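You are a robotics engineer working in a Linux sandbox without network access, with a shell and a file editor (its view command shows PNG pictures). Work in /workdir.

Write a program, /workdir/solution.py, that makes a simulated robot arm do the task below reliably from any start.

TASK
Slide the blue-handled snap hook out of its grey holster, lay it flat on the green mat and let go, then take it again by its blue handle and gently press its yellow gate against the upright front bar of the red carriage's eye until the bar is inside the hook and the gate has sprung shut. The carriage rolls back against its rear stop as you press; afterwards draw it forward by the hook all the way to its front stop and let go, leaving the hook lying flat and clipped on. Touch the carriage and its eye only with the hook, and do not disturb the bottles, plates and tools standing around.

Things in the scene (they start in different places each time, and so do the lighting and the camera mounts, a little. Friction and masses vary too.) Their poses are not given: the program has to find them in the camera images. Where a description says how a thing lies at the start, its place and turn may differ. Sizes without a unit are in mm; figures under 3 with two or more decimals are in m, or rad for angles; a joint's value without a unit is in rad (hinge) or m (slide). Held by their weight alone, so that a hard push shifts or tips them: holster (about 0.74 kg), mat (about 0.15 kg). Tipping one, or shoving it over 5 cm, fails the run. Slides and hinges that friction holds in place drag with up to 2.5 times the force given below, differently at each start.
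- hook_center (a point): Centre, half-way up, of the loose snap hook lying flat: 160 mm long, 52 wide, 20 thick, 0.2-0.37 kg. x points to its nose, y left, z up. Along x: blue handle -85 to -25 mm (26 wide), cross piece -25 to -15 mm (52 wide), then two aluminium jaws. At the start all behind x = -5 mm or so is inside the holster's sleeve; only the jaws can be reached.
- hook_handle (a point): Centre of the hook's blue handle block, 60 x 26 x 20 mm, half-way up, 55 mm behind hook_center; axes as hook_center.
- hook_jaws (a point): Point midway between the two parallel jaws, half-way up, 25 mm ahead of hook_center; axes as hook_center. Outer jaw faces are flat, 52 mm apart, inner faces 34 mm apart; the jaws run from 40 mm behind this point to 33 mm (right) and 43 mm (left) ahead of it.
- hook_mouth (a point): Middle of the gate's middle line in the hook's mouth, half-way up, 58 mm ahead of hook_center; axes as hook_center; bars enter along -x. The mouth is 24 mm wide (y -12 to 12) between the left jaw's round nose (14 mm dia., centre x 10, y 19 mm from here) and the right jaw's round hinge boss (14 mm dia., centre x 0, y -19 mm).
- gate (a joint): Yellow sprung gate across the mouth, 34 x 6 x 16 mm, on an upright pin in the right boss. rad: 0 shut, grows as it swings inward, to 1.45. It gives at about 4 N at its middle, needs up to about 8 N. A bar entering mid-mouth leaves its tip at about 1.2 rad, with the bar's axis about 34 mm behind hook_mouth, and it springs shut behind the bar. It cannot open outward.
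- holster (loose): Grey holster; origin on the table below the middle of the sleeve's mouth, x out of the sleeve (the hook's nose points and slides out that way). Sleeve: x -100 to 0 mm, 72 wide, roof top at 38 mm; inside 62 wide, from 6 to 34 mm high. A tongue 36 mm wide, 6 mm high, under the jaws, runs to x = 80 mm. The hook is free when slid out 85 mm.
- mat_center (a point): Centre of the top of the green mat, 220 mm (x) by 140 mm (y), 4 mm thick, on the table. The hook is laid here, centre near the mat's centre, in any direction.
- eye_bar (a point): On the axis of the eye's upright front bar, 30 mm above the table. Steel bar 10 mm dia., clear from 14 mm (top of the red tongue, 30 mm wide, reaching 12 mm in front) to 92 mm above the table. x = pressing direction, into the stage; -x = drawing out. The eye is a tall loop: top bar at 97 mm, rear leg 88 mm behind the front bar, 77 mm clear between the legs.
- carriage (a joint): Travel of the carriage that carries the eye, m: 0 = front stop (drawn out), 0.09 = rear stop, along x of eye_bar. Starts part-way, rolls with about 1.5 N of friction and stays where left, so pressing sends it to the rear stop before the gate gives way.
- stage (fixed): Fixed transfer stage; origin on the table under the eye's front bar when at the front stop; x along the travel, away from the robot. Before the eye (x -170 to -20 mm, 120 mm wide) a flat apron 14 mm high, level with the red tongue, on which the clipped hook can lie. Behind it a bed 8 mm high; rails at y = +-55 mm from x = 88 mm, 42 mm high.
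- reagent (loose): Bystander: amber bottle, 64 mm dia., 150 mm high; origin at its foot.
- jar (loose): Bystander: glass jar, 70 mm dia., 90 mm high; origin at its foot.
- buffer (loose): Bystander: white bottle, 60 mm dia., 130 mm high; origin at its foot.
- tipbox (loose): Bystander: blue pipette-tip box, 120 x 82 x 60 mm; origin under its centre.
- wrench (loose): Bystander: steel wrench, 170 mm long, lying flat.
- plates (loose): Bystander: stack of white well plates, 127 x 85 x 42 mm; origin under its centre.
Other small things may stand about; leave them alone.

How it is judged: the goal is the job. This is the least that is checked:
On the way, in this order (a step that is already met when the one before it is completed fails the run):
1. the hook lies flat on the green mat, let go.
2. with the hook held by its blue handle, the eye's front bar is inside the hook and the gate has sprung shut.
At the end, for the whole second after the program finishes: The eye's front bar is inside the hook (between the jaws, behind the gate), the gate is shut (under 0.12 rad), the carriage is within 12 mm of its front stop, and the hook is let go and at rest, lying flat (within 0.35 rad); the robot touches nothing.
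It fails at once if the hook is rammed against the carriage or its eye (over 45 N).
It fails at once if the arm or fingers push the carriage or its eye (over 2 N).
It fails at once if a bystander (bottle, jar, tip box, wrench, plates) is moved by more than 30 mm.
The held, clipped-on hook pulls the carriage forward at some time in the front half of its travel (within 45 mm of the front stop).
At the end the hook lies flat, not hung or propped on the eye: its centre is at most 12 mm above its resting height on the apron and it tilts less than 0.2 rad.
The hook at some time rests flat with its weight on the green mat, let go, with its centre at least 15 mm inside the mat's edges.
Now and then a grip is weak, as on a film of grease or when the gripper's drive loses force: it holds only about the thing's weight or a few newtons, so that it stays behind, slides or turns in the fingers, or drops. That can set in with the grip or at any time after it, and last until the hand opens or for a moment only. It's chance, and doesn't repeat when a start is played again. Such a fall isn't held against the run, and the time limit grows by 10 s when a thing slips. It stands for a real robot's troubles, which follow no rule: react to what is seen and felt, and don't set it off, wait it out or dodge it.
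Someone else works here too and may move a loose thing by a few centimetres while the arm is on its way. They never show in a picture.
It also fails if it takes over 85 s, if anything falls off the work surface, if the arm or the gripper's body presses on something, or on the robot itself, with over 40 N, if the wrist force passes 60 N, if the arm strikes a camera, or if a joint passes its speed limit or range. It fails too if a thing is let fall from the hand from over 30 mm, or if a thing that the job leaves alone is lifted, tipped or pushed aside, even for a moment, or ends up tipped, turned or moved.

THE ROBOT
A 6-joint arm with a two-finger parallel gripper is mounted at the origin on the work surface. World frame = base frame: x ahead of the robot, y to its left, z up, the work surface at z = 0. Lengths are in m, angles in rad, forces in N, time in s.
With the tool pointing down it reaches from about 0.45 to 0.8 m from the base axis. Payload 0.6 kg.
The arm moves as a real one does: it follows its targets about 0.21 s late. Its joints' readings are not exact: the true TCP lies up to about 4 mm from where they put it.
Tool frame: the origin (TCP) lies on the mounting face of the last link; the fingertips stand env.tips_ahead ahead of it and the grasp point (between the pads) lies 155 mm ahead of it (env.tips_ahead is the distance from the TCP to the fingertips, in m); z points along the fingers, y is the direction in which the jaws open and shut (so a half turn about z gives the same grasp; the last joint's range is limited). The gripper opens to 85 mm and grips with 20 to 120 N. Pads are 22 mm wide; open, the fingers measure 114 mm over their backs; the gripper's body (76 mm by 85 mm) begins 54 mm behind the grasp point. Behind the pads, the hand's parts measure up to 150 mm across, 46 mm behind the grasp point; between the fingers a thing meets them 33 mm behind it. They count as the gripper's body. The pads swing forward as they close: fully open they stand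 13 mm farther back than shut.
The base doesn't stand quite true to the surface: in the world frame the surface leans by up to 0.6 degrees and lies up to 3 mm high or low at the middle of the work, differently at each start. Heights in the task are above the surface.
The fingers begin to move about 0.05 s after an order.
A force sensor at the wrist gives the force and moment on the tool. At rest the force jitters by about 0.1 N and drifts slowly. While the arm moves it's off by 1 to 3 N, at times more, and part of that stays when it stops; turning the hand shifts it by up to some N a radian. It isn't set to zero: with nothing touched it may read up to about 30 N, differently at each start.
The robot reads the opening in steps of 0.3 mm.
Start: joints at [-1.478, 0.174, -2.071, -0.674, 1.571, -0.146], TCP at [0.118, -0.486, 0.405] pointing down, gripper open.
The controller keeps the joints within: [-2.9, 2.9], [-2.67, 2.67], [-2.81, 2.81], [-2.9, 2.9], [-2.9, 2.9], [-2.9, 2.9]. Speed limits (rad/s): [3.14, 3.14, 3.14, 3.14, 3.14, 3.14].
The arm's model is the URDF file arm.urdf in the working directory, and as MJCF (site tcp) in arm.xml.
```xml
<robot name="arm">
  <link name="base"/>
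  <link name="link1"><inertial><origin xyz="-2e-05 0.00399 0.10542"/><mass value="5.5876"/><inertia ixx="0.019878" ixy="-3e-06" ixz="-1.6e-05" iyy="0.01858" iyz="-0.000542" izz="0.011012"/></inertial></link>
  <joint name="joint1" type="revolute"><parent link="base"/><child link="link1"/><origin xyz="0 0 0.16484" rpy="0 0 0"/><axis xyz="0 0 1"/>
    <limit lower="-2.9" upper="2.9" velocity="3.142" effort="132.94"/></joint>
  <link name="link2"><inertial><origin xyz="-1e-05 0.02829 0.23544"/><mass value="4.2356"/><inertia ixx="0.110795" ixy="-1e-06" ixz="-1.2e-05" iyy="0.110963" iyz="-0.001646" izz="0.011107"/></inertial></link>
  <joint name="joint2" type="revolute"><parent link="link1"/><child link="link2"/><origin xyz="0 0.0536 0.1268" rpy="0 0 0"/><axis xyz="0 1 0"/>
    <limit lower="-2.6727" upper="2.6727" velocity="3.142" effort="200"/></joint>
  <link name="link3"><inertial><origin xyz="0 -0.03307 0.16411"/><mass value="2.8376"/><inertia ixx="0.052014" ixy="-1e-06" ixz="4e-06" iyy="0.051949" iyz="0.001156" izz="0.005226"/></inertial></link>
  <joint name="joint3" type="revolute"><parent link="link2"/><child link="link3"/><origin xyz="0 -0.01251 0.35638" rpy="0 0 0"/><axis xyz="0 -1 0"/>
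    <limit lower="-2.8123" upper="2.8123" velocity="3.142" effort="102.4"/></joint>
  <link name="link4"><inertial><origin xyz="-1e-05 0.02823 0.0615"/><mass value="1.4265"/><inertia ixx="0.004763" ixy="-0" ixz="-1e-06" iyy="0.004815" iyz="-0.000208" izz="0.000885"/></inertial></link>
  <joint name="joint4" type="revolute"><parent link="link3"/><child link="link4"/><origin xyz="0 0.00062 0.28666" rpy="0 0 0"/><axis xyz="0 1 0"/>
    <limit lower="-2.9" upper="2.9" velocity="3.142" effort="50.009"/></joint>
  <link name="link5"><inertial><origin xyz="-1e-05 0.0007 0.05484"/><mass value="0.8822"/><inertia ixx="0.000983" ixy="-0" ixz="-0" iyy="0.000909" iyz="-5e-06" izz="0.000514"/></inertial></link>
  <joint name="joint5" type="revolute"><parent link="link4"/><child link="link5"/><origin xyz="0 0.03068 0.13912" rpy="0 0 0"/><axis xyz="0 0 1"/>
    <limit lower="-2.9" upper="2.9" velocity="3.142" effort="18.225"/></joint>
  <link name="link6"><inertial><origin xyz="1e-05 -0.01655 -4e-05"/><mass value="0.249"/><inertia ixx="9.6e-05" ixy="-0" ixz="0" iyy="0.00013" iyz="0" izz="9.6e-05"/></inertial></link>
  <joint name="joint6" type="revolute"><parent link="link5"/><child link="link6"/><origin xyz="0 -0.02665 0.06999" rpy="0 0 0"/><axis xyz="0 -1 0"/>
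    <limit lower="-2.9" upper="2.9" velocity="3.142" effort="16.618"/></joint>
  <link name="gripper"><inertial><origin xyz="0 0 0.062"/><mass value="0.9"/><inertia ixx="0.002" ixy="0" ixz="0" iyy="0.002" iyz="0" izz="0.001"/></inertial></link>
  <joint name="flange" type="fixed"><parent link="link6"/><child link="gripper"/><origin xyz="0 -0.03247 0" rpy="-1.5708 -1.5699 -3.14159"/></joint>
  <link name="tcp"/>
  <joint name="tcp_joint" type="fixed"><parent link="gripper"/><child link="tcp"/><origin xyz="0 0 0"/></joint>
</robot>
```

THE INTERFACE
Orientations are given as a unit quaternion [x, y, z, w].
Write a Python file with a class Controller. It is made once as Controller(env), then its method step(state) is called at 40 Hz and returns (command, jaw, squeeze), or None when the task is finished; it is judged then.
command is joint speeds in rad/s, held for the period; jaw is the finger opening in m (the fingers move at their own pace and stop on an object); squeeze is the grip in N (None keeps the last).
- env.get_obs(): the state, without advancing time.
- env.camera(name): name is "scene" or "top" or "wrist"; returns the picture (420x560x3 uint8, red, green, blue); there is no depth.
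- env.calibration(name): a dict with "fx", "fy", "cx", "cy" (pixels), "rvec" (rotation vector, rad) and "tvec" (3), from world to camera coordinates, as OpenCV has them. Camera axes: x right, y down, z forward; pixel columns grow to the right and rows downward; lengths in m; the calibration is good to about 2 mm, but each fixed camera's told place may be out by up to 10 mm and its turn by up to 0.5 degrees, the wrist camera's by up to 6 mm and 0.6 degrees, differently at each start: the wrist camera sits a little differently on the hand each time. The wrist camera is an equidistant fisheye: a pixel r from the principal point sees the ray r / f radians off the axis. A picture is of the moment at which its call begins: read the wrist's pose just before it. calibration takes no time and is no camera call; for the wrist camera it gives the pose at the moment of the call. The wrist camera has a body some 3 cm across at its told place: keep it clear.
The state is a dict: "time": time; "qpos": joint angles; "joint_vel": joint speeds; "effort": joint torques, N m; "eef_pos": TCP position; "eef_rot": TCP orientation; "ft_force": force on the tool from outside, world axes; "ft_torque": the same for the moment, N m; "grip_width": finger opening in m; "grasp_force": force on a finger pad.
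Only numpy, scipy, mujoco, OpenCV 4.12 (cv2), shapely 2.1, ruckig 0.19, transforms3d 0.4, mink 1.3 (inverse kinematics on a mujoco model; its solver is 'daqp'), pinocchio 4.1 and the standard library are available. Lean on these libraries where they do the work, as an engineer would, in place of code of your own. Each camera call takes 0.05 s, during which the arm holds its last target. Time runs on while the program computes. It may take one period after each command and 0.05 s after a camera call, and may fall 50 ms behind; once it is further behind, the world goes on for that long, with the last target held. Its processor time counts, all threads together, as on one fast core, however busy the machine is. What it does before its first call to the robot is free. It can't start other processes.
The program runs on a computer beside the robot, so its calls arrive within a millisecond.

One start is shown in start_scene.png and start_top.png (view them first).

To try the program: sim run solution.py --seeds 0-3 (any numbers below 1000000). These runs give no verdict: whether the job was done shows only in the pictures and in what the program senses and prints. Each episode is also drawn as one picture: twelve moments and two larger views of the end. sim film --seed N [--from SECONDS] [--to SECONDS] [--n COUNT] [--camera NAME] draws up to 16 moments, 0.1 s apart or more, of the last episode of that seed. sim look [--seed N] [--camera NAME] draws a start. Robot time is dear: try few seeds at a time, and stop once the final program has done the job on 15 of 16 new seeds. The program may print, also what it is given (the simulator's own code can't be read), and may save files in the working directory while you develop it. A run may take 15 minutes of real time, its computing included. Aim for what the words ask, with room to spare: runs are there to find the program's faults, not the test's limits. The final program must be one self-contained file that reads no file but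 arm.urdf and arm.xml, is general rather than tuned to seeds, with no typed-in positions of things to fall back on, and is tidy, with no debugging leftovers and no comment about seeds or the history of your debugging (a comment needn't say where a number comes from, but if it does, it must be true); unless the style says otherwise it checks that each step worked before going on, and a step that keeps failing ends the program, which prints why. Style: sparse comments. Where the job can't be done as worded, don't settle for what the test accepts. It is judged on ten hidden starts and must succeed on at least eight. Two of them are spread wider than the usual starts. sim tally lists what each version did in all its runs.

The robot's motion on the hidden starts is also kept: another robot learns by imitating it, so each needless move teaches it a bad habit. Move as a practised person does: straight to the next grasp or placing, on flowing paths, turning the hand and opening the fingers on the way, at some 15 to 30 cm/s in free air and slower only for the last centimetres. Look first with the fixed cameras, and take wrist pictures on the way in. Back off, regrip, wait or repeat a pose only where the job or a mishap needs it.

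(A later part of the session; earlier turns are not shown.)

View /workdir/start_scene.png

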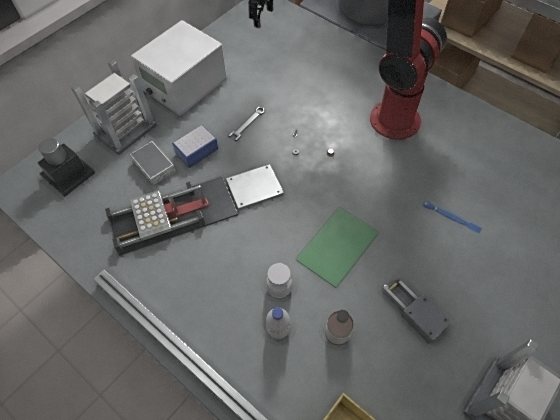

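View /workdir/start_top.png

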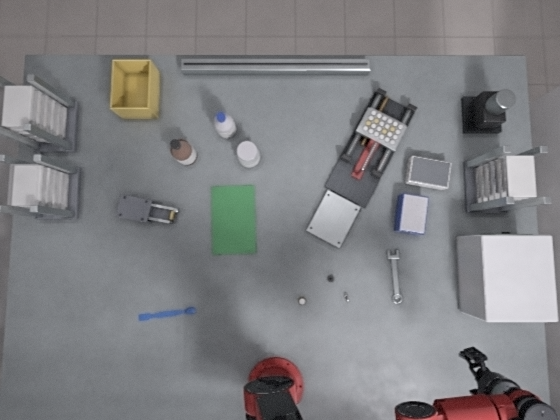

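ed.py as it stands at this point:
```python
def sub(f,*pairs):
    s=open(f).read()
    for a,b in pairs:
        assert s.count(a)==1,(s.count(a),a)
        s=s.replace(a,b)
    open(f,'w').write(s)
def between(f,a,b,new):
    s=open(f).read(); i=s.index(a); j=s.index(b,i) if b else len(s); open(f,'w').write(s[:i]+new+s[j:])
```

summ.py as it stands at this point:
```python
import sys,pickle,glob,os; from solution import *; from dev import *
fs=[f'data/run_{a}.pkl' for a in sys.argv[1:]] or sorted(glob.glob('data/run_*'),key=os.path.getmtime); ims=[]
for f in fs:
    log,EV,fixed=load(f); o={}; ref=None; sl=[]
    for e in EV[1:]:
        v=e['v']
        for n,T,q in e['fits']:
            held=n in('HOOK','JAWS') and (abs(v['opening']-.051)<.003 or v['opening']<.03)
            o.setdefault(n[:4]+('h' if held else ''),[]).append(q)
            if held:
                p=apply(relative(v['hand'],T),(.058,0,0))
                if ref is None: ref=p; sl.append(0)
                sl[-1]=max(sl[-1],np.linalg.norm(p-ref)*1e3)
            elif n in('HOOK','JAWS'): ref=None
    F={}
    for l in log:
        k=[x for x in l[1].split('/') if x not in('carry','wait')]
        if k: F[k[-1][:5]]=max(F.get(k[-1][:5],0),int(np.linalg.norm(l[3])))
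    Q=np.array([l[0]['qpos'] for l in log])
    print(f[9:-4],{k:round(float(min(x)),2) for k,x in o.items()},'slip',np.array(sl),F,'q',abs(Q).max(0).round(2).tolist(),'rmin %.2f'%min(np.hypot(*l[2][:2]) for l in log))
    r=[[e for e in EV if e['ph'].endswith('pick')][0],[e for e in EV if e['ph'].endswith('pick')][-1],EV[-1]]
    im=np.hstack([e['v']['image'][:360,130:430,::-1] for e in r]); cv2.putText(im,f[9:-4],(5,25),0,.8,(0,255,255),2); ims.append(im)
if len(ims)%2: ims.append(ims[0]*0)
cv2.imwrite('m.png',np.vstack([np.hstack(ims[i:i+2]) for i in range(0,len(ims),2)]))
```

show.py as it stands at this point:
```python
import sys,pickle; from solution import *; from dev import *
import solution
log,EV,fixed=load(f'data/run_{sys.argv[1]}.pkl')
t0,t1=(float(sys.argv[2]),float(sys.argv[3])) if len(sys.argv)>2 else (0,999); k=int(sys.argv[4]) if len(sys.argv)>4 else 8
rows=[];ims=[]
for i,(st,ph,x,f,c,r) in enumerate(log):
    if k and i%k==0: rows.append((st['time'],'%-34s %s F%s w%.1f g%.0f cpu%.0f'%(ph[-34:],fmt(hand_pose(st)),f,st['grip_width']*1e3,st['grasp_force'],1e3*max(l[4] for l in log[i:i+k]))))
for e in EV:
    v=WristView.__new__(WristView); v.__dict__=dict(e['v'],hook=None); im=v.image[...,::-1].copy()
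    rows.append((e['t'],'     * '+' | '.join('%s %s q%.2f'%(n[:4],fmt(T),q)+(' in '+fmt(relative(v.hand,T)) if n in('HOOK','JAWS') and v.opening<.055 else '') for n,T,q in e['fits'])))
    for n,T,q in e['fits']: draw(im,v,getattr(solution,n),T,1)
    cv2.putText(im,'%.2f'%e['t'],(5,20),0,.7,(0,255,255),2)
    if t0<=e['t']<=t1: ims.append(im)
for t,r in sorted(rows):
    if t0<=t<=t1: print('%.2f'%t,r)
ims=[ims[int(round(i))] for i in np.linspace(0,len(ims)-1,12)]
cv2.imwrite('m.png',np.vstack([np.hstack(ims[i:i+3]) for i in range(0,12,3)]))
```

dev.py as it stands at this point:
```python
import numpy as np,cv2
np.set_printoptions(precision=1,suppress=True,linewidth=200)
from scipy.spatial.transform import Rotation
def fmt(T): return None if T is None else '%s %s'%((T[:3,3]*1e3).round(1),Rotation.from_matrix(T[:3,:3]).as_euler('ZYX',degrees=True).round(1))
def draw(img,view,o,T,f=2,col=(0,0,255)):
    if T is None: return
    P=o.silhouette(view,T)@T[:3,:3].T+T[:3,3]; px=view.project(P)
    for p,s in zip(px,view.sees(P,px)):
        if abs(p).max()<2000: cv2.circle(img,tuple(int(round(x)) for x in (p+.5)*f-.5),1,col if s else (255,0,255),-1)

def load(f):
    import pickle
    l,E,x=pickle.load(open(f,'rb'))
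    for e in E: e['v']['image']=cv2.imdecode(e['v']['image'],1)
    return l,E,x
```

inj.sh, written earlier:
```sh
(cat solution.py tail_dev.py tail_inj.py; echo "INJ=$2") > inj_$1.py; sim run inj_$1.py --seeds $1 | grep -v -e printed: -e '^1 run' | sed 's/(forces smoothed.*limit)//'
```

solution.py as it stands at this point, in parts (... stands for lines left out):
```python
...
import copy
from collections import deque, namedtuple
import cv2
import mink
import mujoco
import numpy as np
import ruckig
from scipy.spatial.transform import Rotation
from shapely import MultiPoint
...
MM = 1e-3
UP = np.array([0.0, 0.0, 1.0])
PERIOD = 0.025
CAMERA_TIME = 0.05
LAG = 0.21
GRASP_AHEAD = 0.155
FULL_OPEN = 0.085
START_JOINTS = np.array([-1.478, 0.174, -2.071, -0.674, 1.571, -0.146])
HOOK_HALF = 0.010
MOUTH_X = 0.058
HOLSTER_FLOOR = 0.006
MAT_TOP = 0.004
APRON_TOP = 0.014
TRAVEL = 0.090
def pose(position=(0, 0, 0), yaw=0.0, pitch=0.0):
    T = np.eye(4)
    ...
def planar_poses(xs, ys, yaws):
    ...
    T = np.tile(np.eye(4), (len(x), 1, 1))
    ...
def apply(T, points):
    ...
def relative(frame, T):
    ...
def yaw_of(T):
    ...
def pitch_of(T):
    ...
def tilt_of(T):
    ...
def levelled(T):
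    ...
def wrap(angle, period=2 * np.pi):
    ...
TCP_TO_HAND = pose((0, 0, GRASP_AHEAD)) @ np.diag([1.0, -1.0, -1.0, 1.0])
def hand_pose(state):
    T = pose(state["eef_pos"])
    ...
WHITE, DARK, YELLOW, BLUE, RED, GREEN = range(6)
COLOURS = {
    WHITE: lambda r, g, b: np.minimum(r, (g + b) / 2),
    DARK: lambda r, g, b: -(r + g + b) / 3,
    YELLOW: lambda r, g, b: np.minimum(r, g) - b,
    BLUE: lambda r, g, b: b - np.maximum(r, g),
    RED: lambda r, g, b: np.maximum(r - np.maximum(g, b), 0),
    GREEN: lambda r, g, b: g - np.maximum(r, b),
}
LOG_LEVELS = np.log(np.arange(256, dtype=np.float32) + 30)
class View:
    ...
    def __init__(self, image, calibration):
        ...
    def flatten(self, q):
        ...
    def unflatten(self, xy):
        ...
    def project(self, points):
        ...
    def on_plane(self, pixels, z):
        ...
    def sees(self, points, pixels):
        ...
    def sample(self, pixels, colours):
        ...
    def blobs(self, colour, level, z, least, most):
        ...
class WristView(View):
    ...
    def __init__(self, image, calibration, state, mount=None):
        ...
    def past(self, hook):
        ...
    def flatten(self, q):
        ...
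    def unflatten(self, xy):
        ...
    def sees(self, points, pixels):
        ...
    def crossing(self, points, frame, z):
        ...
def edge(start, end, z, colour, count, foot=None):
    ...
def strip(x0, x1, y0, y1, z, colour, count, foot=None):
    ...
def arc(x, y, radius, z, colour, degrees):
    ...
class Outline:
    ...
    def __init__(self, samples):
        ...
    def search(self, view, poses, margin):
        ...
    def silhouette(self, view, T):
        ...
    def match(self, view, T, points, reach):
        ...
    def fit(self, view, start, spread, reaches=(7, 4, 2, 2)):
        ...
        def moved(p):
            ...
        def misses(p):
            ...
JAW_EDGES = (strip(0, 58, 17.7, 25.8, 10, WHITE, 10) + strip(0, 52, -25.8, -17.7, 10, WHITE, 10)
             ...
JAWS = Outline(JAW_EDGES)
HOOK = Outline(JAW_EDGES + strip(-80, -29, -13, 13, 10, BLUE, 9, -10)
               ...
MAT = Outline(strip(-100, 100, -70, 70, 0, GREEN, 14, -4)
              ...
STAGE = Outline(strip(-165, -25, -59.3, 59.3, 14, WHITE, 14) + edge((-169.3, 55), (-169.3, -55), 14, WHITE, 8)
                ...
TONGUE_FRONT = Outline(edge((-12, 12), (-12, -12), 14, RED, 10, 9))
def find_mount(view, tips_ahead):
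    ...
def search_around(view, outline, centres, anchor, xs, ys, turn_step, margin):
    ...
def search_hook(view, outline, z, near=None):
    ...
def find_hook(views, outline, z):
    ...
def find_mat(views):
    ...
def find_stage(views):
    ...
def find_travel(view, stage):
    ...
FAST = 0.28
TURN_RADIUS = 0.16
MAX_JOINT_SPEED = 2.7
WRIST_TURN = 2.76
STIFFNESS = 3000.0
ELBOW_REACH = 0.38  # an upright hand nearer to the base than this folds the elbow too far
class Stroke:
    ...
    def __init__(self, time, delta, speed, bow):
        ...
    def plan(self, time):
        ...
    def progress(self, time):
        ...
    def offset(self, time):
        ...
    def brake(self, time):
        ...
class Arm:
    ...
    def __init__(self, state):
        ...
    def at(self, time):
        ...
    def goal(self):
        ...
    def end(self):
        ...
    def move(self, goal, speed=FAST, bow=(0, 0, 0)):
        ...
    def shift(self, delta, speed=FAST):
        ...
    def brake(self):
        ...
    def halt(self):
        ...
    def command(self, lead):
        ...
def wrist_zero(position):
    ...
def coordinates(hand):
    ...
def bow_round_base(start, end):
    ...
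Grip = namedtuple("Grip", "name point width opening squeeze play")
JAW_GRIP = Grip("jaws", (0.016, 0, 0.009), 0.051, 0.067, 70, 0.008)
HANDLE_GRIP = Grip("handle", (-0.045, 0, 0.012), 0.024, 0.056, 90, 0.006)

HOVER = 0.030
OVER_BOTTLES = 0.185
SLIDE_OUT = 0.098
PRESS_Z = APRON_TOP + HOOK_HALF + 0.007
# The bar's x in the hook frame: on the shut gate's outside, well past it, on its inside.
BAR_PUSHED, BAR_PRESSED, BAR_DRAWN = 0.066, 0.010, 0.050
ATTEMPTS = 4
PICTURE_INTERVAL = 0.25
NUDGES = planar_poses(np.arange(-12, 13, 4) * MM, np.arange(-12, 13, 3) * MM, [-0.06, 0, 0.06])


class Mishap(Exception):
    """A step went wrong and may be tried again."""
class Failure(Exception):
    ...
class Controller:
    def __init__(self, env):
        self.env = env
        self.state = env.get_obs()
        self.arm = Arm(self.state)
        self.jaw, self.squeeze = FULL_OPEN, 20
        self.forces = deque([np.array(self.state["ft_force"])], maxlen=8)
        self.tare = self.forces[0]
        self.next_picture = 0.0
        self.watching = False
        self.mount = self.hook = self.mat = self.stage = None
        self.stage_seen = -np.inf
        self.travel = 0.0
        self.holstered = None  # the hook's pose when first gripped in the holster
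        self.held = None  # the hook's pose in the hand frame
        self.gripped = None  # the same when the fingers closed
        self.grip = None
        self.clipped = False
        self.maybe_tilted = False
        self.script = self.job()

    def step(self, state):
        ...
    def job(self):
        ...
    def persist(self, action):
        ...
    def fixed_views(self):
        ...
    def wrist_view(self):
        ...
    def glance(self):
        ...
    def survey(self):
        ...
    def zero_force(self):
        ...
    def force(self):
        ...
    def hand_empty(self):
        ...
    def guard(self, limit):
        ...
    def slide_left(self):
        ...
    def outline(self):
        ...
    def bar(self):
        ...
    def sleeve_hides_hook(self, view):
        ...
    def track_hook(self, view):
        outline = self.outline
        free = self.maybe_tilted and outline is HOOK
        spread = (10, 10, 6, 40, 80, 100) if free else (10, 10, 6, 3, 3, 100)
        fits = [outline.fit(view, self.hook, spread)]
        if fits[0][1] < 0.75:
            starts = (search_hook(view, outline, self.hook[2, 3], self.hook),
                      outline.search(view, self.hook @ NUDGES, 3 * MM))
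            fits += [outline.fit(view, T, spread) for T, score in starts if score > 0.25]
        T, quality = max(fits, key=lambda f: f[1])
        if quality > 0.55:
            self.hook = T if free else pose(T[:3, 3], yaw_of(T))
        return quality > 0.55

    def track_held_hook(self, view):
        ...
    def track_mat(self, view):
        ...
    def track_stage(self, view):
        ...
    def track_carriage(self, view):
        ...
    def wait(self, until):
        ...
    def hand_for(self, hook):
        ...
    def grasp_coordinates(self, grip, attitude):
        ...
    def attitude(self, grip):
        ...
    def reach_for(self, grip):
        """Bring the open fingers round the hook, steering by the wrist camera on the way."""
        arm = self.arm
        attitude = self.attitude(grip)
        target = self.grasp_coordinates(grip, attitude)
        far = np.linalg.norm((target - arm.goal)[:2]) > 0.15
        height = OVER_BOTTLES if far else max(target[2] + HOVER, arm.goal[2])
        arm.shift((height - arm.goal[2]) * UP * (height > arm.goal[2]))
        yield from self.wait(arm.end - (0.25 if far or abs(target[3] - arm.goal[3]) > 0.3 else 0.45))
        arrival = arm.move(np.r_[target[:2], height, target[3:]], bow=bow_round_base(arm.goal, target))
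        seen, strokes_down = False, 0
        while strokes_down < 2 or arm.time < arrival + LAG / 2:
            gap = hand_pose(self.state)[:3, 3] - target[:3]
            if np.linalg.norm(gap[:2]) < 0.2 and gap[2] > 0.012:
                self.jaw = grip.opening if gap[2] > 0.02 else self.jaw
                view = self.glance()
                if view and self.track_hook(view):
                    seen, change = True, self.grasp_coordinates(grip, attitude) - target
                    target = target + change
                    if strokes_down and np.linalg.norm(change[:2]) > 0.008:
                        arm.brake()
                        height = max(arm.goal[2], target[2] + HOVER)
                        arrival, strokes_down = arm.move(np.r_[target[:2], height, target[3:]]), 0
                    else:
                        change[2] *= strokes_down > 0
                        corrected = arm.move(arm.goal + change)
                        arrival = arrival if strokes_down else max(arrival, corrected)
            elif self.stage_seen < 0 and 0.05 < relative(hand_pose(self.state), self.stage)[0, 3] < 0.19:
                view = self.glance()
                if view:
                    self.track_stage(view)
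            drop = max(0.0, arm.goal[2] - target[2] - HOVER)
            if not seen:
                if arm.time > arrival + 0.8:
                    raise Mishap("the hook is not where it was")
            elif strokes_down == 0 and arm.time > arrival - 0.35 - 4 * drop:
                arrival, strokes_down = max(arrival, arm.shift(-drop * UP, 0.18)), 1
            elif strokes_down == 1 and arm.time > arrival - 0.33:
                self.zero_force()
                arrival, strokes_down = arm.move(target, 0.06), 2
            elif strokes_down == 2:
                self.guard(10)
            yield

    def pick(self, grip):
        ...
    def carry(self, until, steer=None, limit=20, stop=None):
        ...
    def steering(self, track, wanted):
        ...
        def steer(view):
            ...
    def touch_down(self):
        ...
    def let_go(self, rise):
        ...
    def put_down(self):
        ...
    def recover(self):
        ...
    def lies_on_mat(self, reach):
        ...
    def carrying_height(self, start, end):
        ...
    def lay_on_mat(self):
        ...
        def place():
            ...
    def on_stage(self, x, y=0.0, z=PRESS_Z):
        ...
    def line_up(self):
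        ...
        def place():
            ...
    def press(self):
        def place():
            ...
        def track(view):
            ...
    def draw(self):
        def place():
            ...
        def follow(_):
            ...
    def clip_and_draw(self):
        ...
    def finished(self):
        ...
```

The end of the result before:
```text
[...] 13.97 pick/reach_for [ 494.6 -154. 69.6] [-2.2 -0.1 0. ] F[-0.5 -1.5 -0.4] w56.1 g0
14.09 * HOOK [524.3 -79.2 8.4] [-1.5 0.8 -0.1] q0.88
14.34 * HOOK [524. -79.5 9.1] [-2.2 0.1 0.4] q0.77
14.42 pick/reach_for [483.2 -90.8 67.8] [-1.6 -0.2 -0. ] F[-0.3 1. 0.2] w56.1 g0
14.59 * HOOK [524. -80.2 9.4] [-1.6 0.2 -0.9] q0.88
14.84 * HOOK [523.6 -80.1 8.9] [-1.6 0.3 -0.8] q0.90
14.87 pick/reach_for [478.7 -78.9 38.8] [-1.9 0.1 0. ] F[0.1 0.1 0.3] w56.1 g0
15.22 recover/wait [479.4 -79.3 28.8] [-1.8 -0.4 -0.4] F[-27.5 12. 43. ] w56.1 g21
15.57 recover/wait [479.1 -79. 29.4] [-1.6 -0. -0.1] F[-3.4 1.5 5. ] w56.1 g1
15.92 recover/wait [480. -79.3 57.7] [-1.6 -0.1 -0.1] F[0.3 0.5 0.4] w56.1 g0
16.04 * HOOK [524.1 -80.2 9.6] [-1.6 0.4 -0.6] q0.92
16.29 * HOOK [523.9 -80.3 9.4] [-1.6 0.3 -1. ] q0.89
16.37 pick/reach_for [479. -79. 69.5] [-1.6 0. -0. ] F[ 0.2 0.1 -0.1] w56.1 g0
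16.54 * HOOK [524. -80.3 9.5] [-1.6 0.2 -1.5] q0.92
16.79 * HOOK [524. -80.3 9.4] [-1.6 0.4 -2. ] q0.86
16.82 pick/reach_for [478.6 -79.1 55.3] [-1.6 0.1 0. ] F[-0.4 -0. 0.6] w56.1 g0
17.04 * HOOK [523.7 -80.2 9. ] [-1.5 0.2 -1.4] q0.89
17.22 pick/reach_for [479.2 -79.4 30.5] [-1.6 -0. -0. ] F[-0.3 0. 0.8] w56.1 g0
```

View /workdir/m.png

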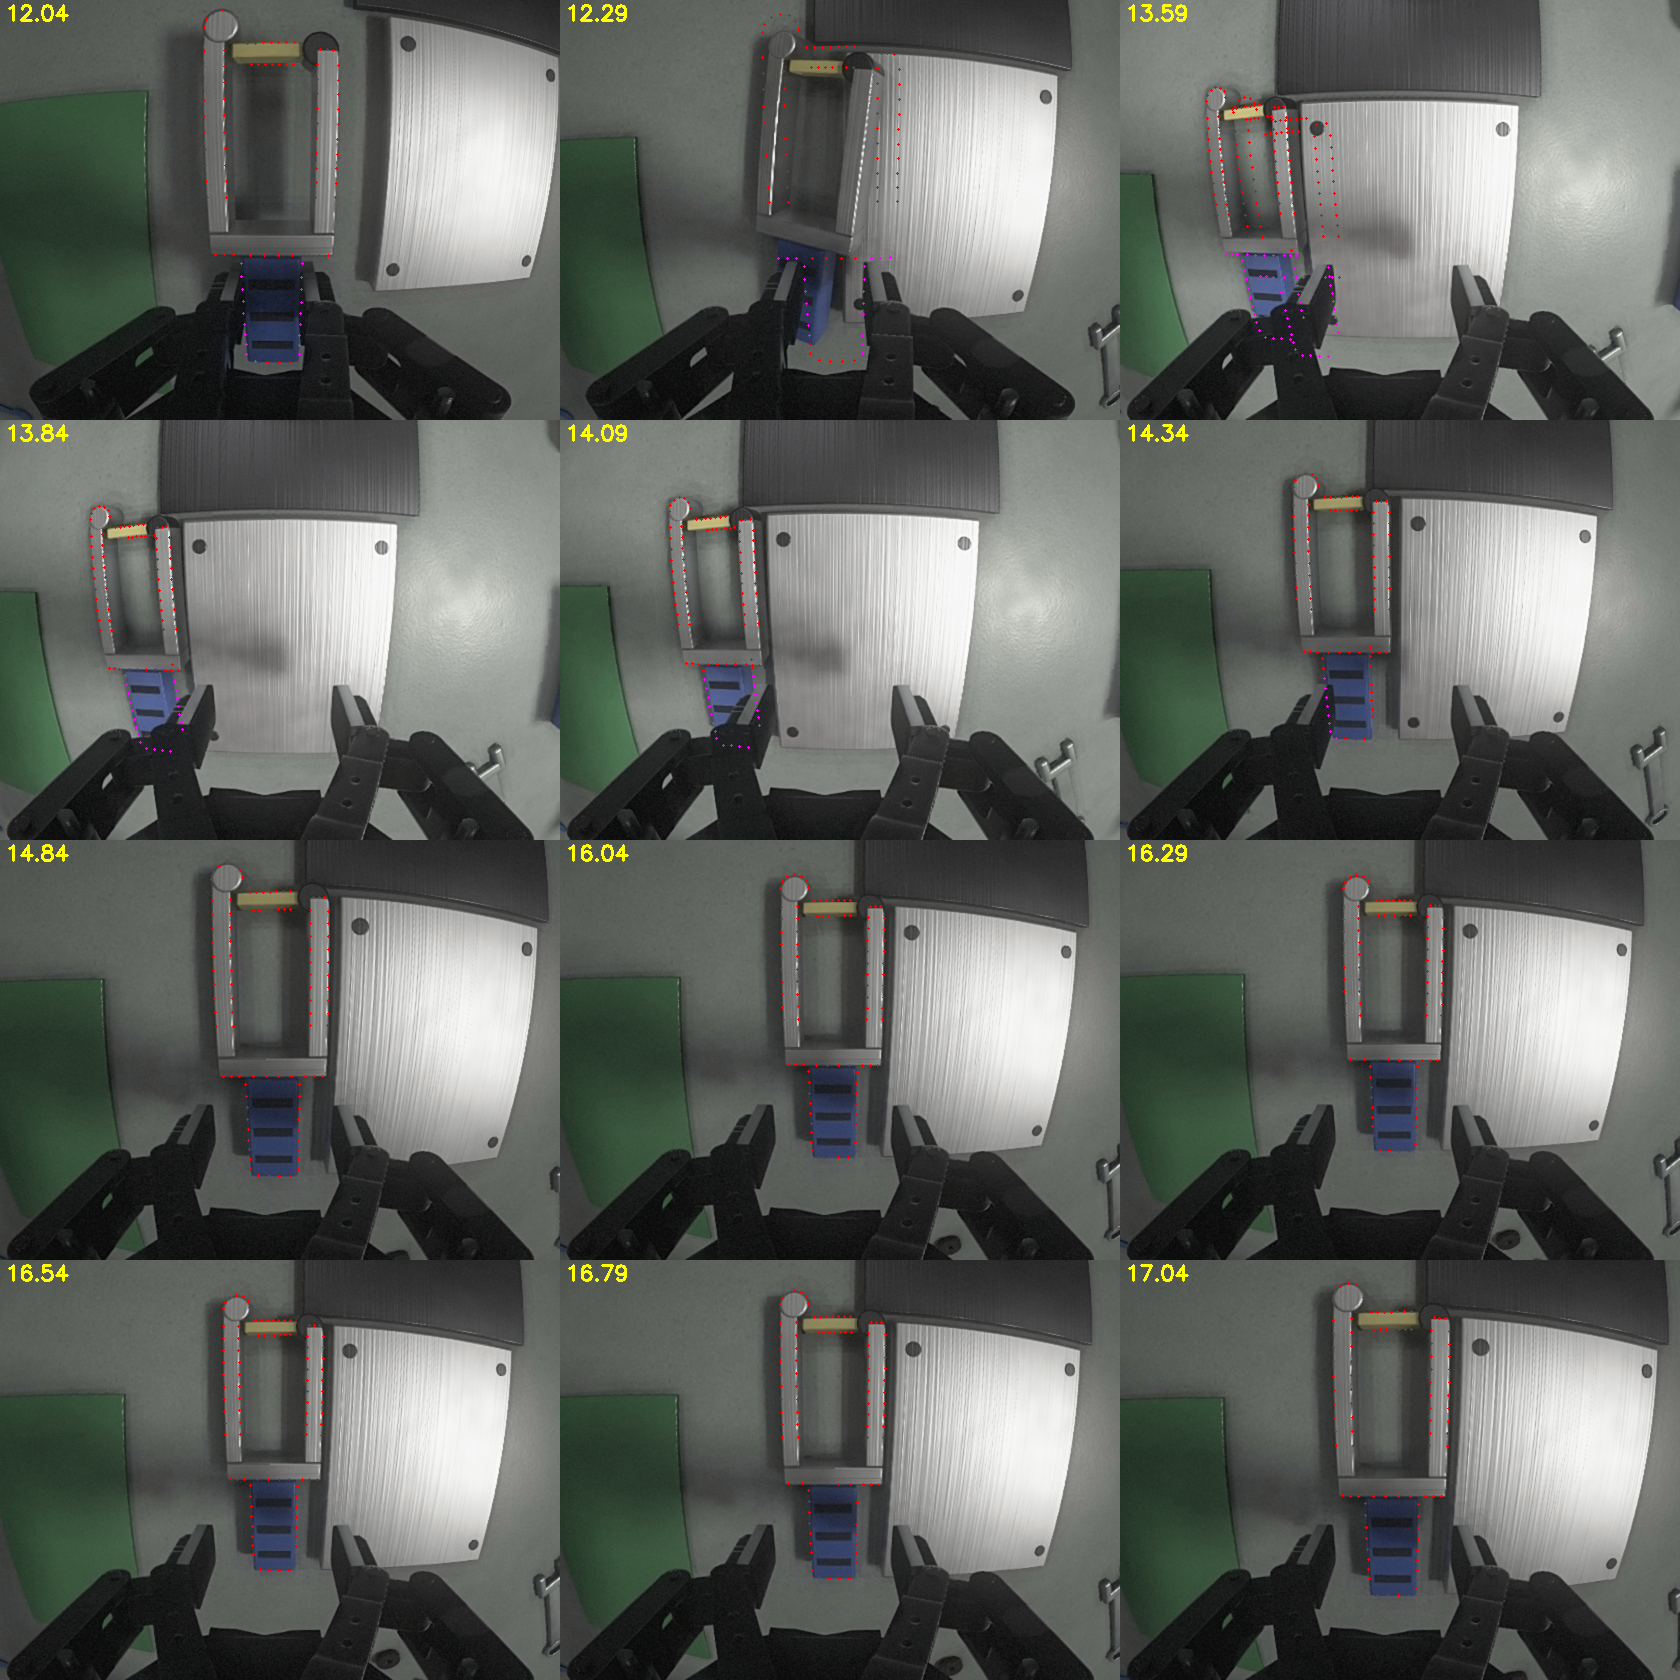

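```bash
cd /workdir; python3 - <<'E'
from ed import *
s=open('part2.py').read().replace('maybe_tilted','upset'); open('part2.py','w').write(s)
sub('part2.py',("        self.upset = False\n        self.script","        self.upset = False  # after a mishap the hook may lie tilted or next to an edge\n        self.script"),
("self.jaw = grip.opening if gap[2] > 0.02 else self.jaw","self.jaw = opening if gap[2] > 0.02 else self.jaw"),
("        seen, strokes_down = False, 0\n","        opening, last_speed = (grip.width + 0.011, 0.025) if self.upset else (grip.opening, 0.06)\n        seen, strokes_down = False, 0\n"),
("arm.move(target, 0.06), 2","arm.move(target, last_speed), 2"),
('''                self.guard(10)
''','''                if self.force[2] > 6 and gap[2] < 0.012:
                    arm.halt()
                    yield from self.wait(arm.shift(0.002 * UP) + LAG)
                    return
                self.guard(8)
'''),("ATTEMPTS = 4","ATTEMPTS = 5"))
E
cat part1.py part2.py > solution.py; mv data/run_* old/
sh inj.sh 16 "('line_up',1.55,.029,.35)"; sh inj.sh 18 "('line_up',1.4,.029,.35)"; sh inj.sh 19 "('line_up',1.95,.029,.35)"; sh inj.sh 20 "('lay_on_mat/carry',1.35,.056,.3)"; python3 summ.py
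```

View /workdir/m.png

```text
seed 16: ran (29.12 s, 0.23 s of it while the program computed)
  peaks : {'wrist_N': 10.63, 'joint_speed': 0.64}; upsets: ['mat was moved 20 mm at 2.8 s']
    12.3 s: the hook slipped in the fingers
    injected 12.1-12.4
    18.4 s: the hook slipped in the fingers
    Done: hook clipped on, carriage 1 mm from its front stop.
    data/run_629.pkl
seed 16 drawn, picture: /workdir/pics/film_36_16.png
seed 18: ran (27.98 s, 0.28 s of it while the program computed)
  peaks : {'wrist_N': 18.83, 'joint_speed': 0.7}; upsets: ['mat was moved 35 mm at 2.9 s']
    12.2 s: the hook slipped in the fingers
    injected 11.8-12.2
    15.8 s: the grip gave way
    Done: hook clipped on, carriage 1 mm from its front stop.
    data/run_223.pkl
seed 18 drawn, picture: /workdir/pics/film_37_18.png
seed 19: ran (24.89 s, 0.19 s of it while the program computed)
  peaks : {'wrist_N': 26.9, 'joint_speed': 0.61}
    12.7 s: the hook slipped in the fingers
    injected 12.3-12.7
    Done: hook clipped on, carriage 0 mm from its front stop.
    data/run_913.pkl
seed 19 drawn, picture: /workdir/pics/film_38_19.png
seed 20: ran (24.69 s, 0.24 s of it while the program computed)
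  peaks : {'wrist_N': 11.02, 'joint_speed': 0.64}; upsets: ['mat was moved 26 mm at 2.9 s']
    injected 6.8-7.1
    7.3 s: the hook slipped in the fingers
    Done: hook clipped on, carriage 1 mm from its front stop.
    data/run_552.pkl
seed 20 drawn, picture: /workdir/pics/film_39_20.png
629 {'STAG': 0.77, 'JAWS': 0.62, 'JAWSh': 0.86, 'MAT': 0.89, 'HOOKh': 0.23, 'HOOK': 0.23, 'TONG': 0.8} slip [1.8 5.6 7.7 1.3] {'': 5, 'reach': 4, 'pick': 8, 'lay_o': 6, 'touch': 7, 'let_g': 11, 'line_': 7, 'recov': 8, 'press': 9, 'put_d': 8, 'draw': 4, 'clip_': 5} q [1.48, 0.95, 2.54, 1.86, 1.58, 2.19] rmin 0.41
223 {'STAG': 0.95, 'JAWS': 0.78, 'JAWSh': 0.94, 'MAT': 0.25, 'HOOKh': 0.07, 'HOOK': 0.15, 'TONG': 1.0} slip [1.4 1.  0.  0.9] {'': 7, 'reach': 2, 'pick': 8, 'lay_o': 6, 'touch': 8, 'let_g': 19, 'line_': 7, 'press': 7, 'recov': 18, 'put_d': 4, 'draw': 6, 'clip_': 7} q [1.48, 0.96, 2.38, 1.66, 1.58, 1.69] rmin 0.43
913 {'STAG': 0.67, 'JAWS': 0.31, 'JAWSh': 0.92, 'MAT': 0.67, 'HOOKh': 0.14, 'HOOK': 0.24, 'TONG': 0.8} slip [1.9 5.7 0.7] {'': 6, 'reach': 2, 'pick': 7, 'lay_o': 4, 'touch': 7, 'let_g': 27, 'line_': 8, 'press': 7, 'recov': 26, 'draw': 6, 'clip_': 6} q [1.48, 0.97, 2.67, 2.04, 1.58, 2.02] rmin 0.38
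552 {'STAG': 0.91, 'JAWS': 0.8, 'JAWSh': 0.76, 'MAT': 0.83, 'HOOKh': 0.12, 'HOOK': 0.3, 'TONG': 1.0} slip [1.1 0.  0.5 1. ] {'': 5, 'reach': 3, 'pick': 5, 'lay_o': 6, 'recov': 7, 'let_g': 11, 'touch': 7, 'line_': 6, 'press': 7, 'draw': 5, 'clip_': 5} q [1.48, 0.98, 2.37, 1.65, 1.58, 2.32] rmin 0.45
```

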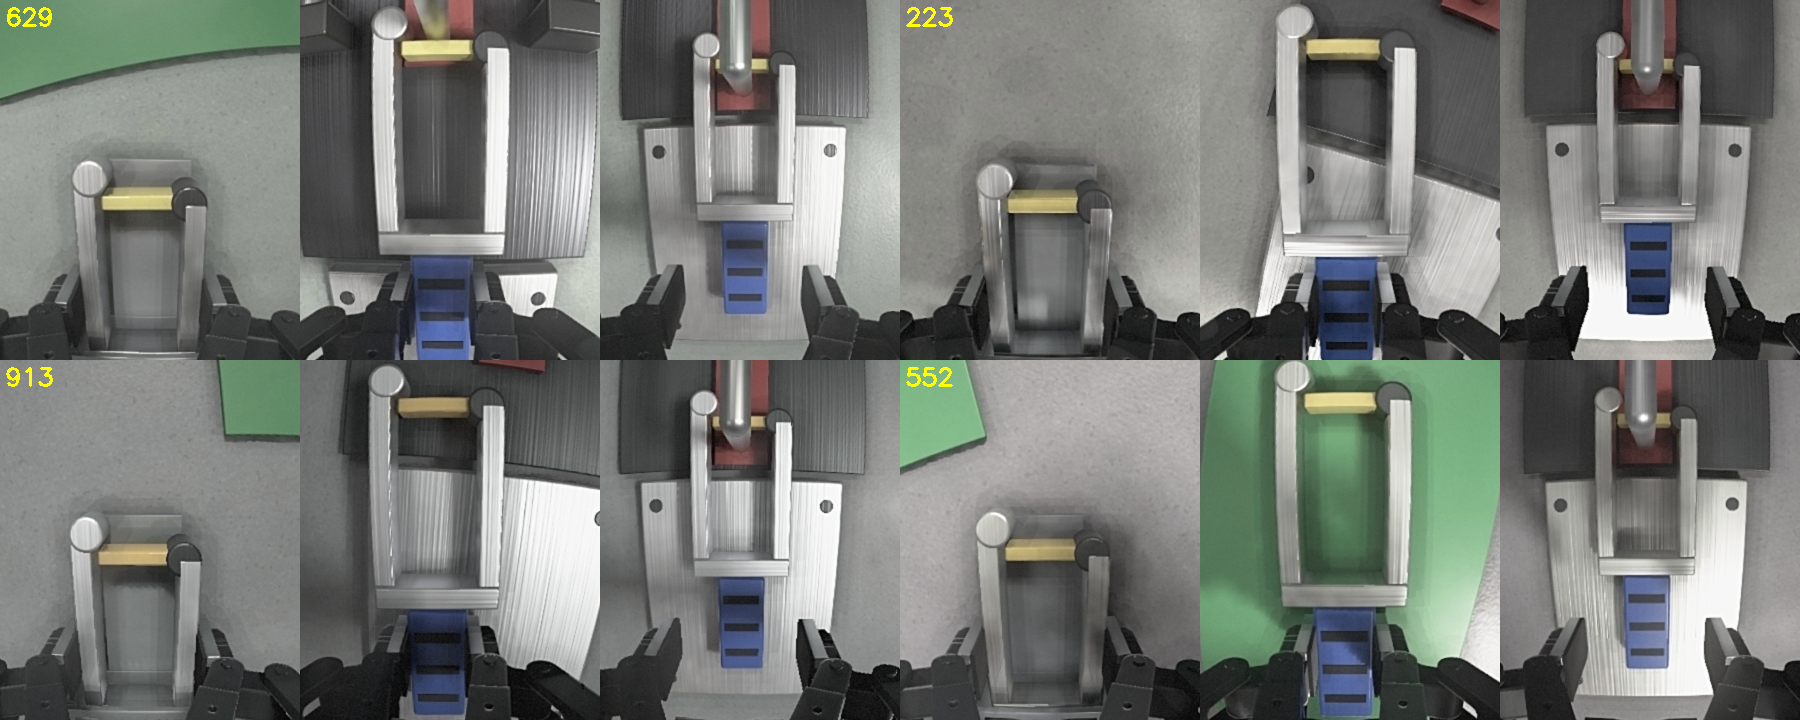

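```bash
cd /workdir; cp old/run_479.pkl data/; python3 show.py 479 4.3 8.5 5 | grep -v '\*' | sed 's/  */ /g; s/ cpu.*//'; cp m.png z.png; rm data/run_479.pkl
sim film --seed 4 --from 5 --to 8.5 --n 6 --camera scene
cat > spd.py <<'E'
import sys; from solution import *; from dev import *
log,_,_=load(sys.argv[1]); T=np.array([l[0]['time'] for l in log]); P=np.array([hand_pose(l[0])[:3,3] for l in log])
v=np.linalg.norm(P[2:]-P[:-2],axis=1)/(T[2:]-T[:-2]); im=np.full((500,1600,3),255,np.uint8)
for y,c in ((v*1500,(0,0,0)),(P[1:-1,2]*1500,(255,0,0)),(np.array([l[0]['grip_width'] for l in log])[1:-1]*1500,(0,0,255))): cv2.polylines(im,[np.c_[T[1:-1]*75,490-y].astype(np.int32)],False,c)
cv2.imwrite('m.png',im)
E
python3 spd.py old/run_705.pkl
```

View /workdir/z.png

View /workdir/m.png

```text
4.38 lay_on_mat/pick/reach_for [634.8 222.4 84.3] [-107. -0.1 -0.2] F[-0.3 -0.1 0.4] w67.1 g0
4.55 lay_on_mat/pick/reach_for [634.3 223. 58.1] [-107.2 -0.2 -0.3] F[-0.3 0. -0.2] w67.1 g0
4.72 lay_on_mat/pick/reach_for [635.3 223.2 43.5] [-107.3 -0. -0.1] F[-0. -0.4 0.7] w67.1 g0
4.85 lay_on_mat/pick/reach_for [635.5 223. 35.6] [-107.3 0. 0. ] F[-0.1 -0.2 1.1] w67.1 g0
5.03 lay_on_mat/pick/reach_for [635.2 222.2 26.1] [-107.2 -0. -0. ] F[-0.4 -0. 0.2] w67.1 g0
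5.15 lay_on_mat/pick [635.4 221.9 23.5] [-107.2 -0. 0. ] F[-0.5 0.1 0.3] w67.1 g0
5.28 lay_on_mat/pick [635.9 222.1 23.3] [-107.2 0.1 0.1] F[-1.7 -0.3 5.7] w50.5 g63
5.45 lay_on_mat/carry [636.3 221.9 23.4] [-107.3 0.1 0.2] F[-1.3 -0.1 1.8] w50.5 g77
5.58 lay_on_mat/carry [636.4 221.9 23.4] [-107.3 0.1 0.2] F[-1.9 -0.6 4. ] w50.5 g77
5.75 lay_on_mat/carry [635. 219.2 23.5] [-107.3 0.1 0.1] F[0.9 1.7 2. ] w50.5 g77
5.88 lay_on_mat/carry [631.5 209.8 23.5] [-107.3 0.1 0. ] F[0.3 1.6 1.2] w50.5 g76
6.05 lay_on_mat/carry [625.2 188.6 23.6] [-107.4 0. -0. ] F[0.9 0.9 0.4] w50.5 g76
6.22 lay_on_mat/carry [618.1 165.5 23.6] [-107.4 0. -0. ] F[0.5 1.4 0.8] w50.5 g76
6.35 lay_on_mat/carry [613.1 149.8 23.7] [-107.4 0. -0. ] F[-0.2 0.4 0. ] w50.5 g76
6.53 lay_on_mat/carry [607. 133.6 24. ] [-107.4 -0.1 -0.2] F[ 0.5 -0.1 -3. ] w50.5 g76
6.70 lay_on_mat/carry [604.1 129.6 31.5] [-105.8 -0.1 -0.1] F[ 0.1 -0.9 -5.4] w50.5 g76
6.83 lay_on_mat/carry [600.9 129.8 37. ] [-102.1 -0.1 0. ] F[ 0.5 -0.4 -4.4] w50.5 g76
7.00 lay_on_mat/carry [588.9 134.5 38.7] [-91.5 -0.1 -0.1] F[ 0.8 -1. -4.6] w50.5 g76
7.12 lay_on_mat/carry [577.8 139.1 39.4] [-80.7 -0.1 -0. ] F[ 0.6 -1.6 -5.2] w50.5 g76
7.30 lay_on_mat/carry [560.2 146.6 39.5] [-64.1 -0.1 -0.1] F[ 1.4 -1.6 -4.5] w50.5 g76
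7.47 lay_on_mat/carry [541.5 154.7 39.8] [-46.4 -0. -0.1] F[ 0.5 -1.6 -4.5] w50.5 g76
7.60 lay_on_mat/carry [529.1 160.1 40.2] [-34.1 -0.1 -0. ] F[ 1.8 -2. -3.9] w50.5 g76
7.78 lay_on_mat/carry [510.6 168.1 40.2] [-16.7 -0. -0.1] F[ 2.3 -2.3 -5. ] w50.5 g76
7.95 lay_on_mat/carry [492.2 176.1 40.4] [ 1.1 -0.1 -0.1] F[ 2.9 -1.2 -4.6] w50.5 g76
8.07 lay_on_mat/carry [481. 181. 40.5] [11.7 -0.1 -0.1] F[ 2.7 -2.3 -4.7] w50.5 g76
8.25 lay_on_mat/carry [472.8 185.1 39.3] [21.3 -0.2 -0.1] F[ 3.2 -1.3 -4. ] w50.5 g76
8.38 lay_on_mat/touch_down/carry [470.8 186. 35.1] [24.2 -0.2 -0.1] F[ 0.2 0.6 -0.4] w50.5 g76
8.50 lay_on_mat/touch_down/carry [469.5 186.2 30.8] [25.3 -0.1 -0.1] F[-0. 0.5 -0.2] w50.5 g76
picture: /workdir/pics/part_0_4.png
```

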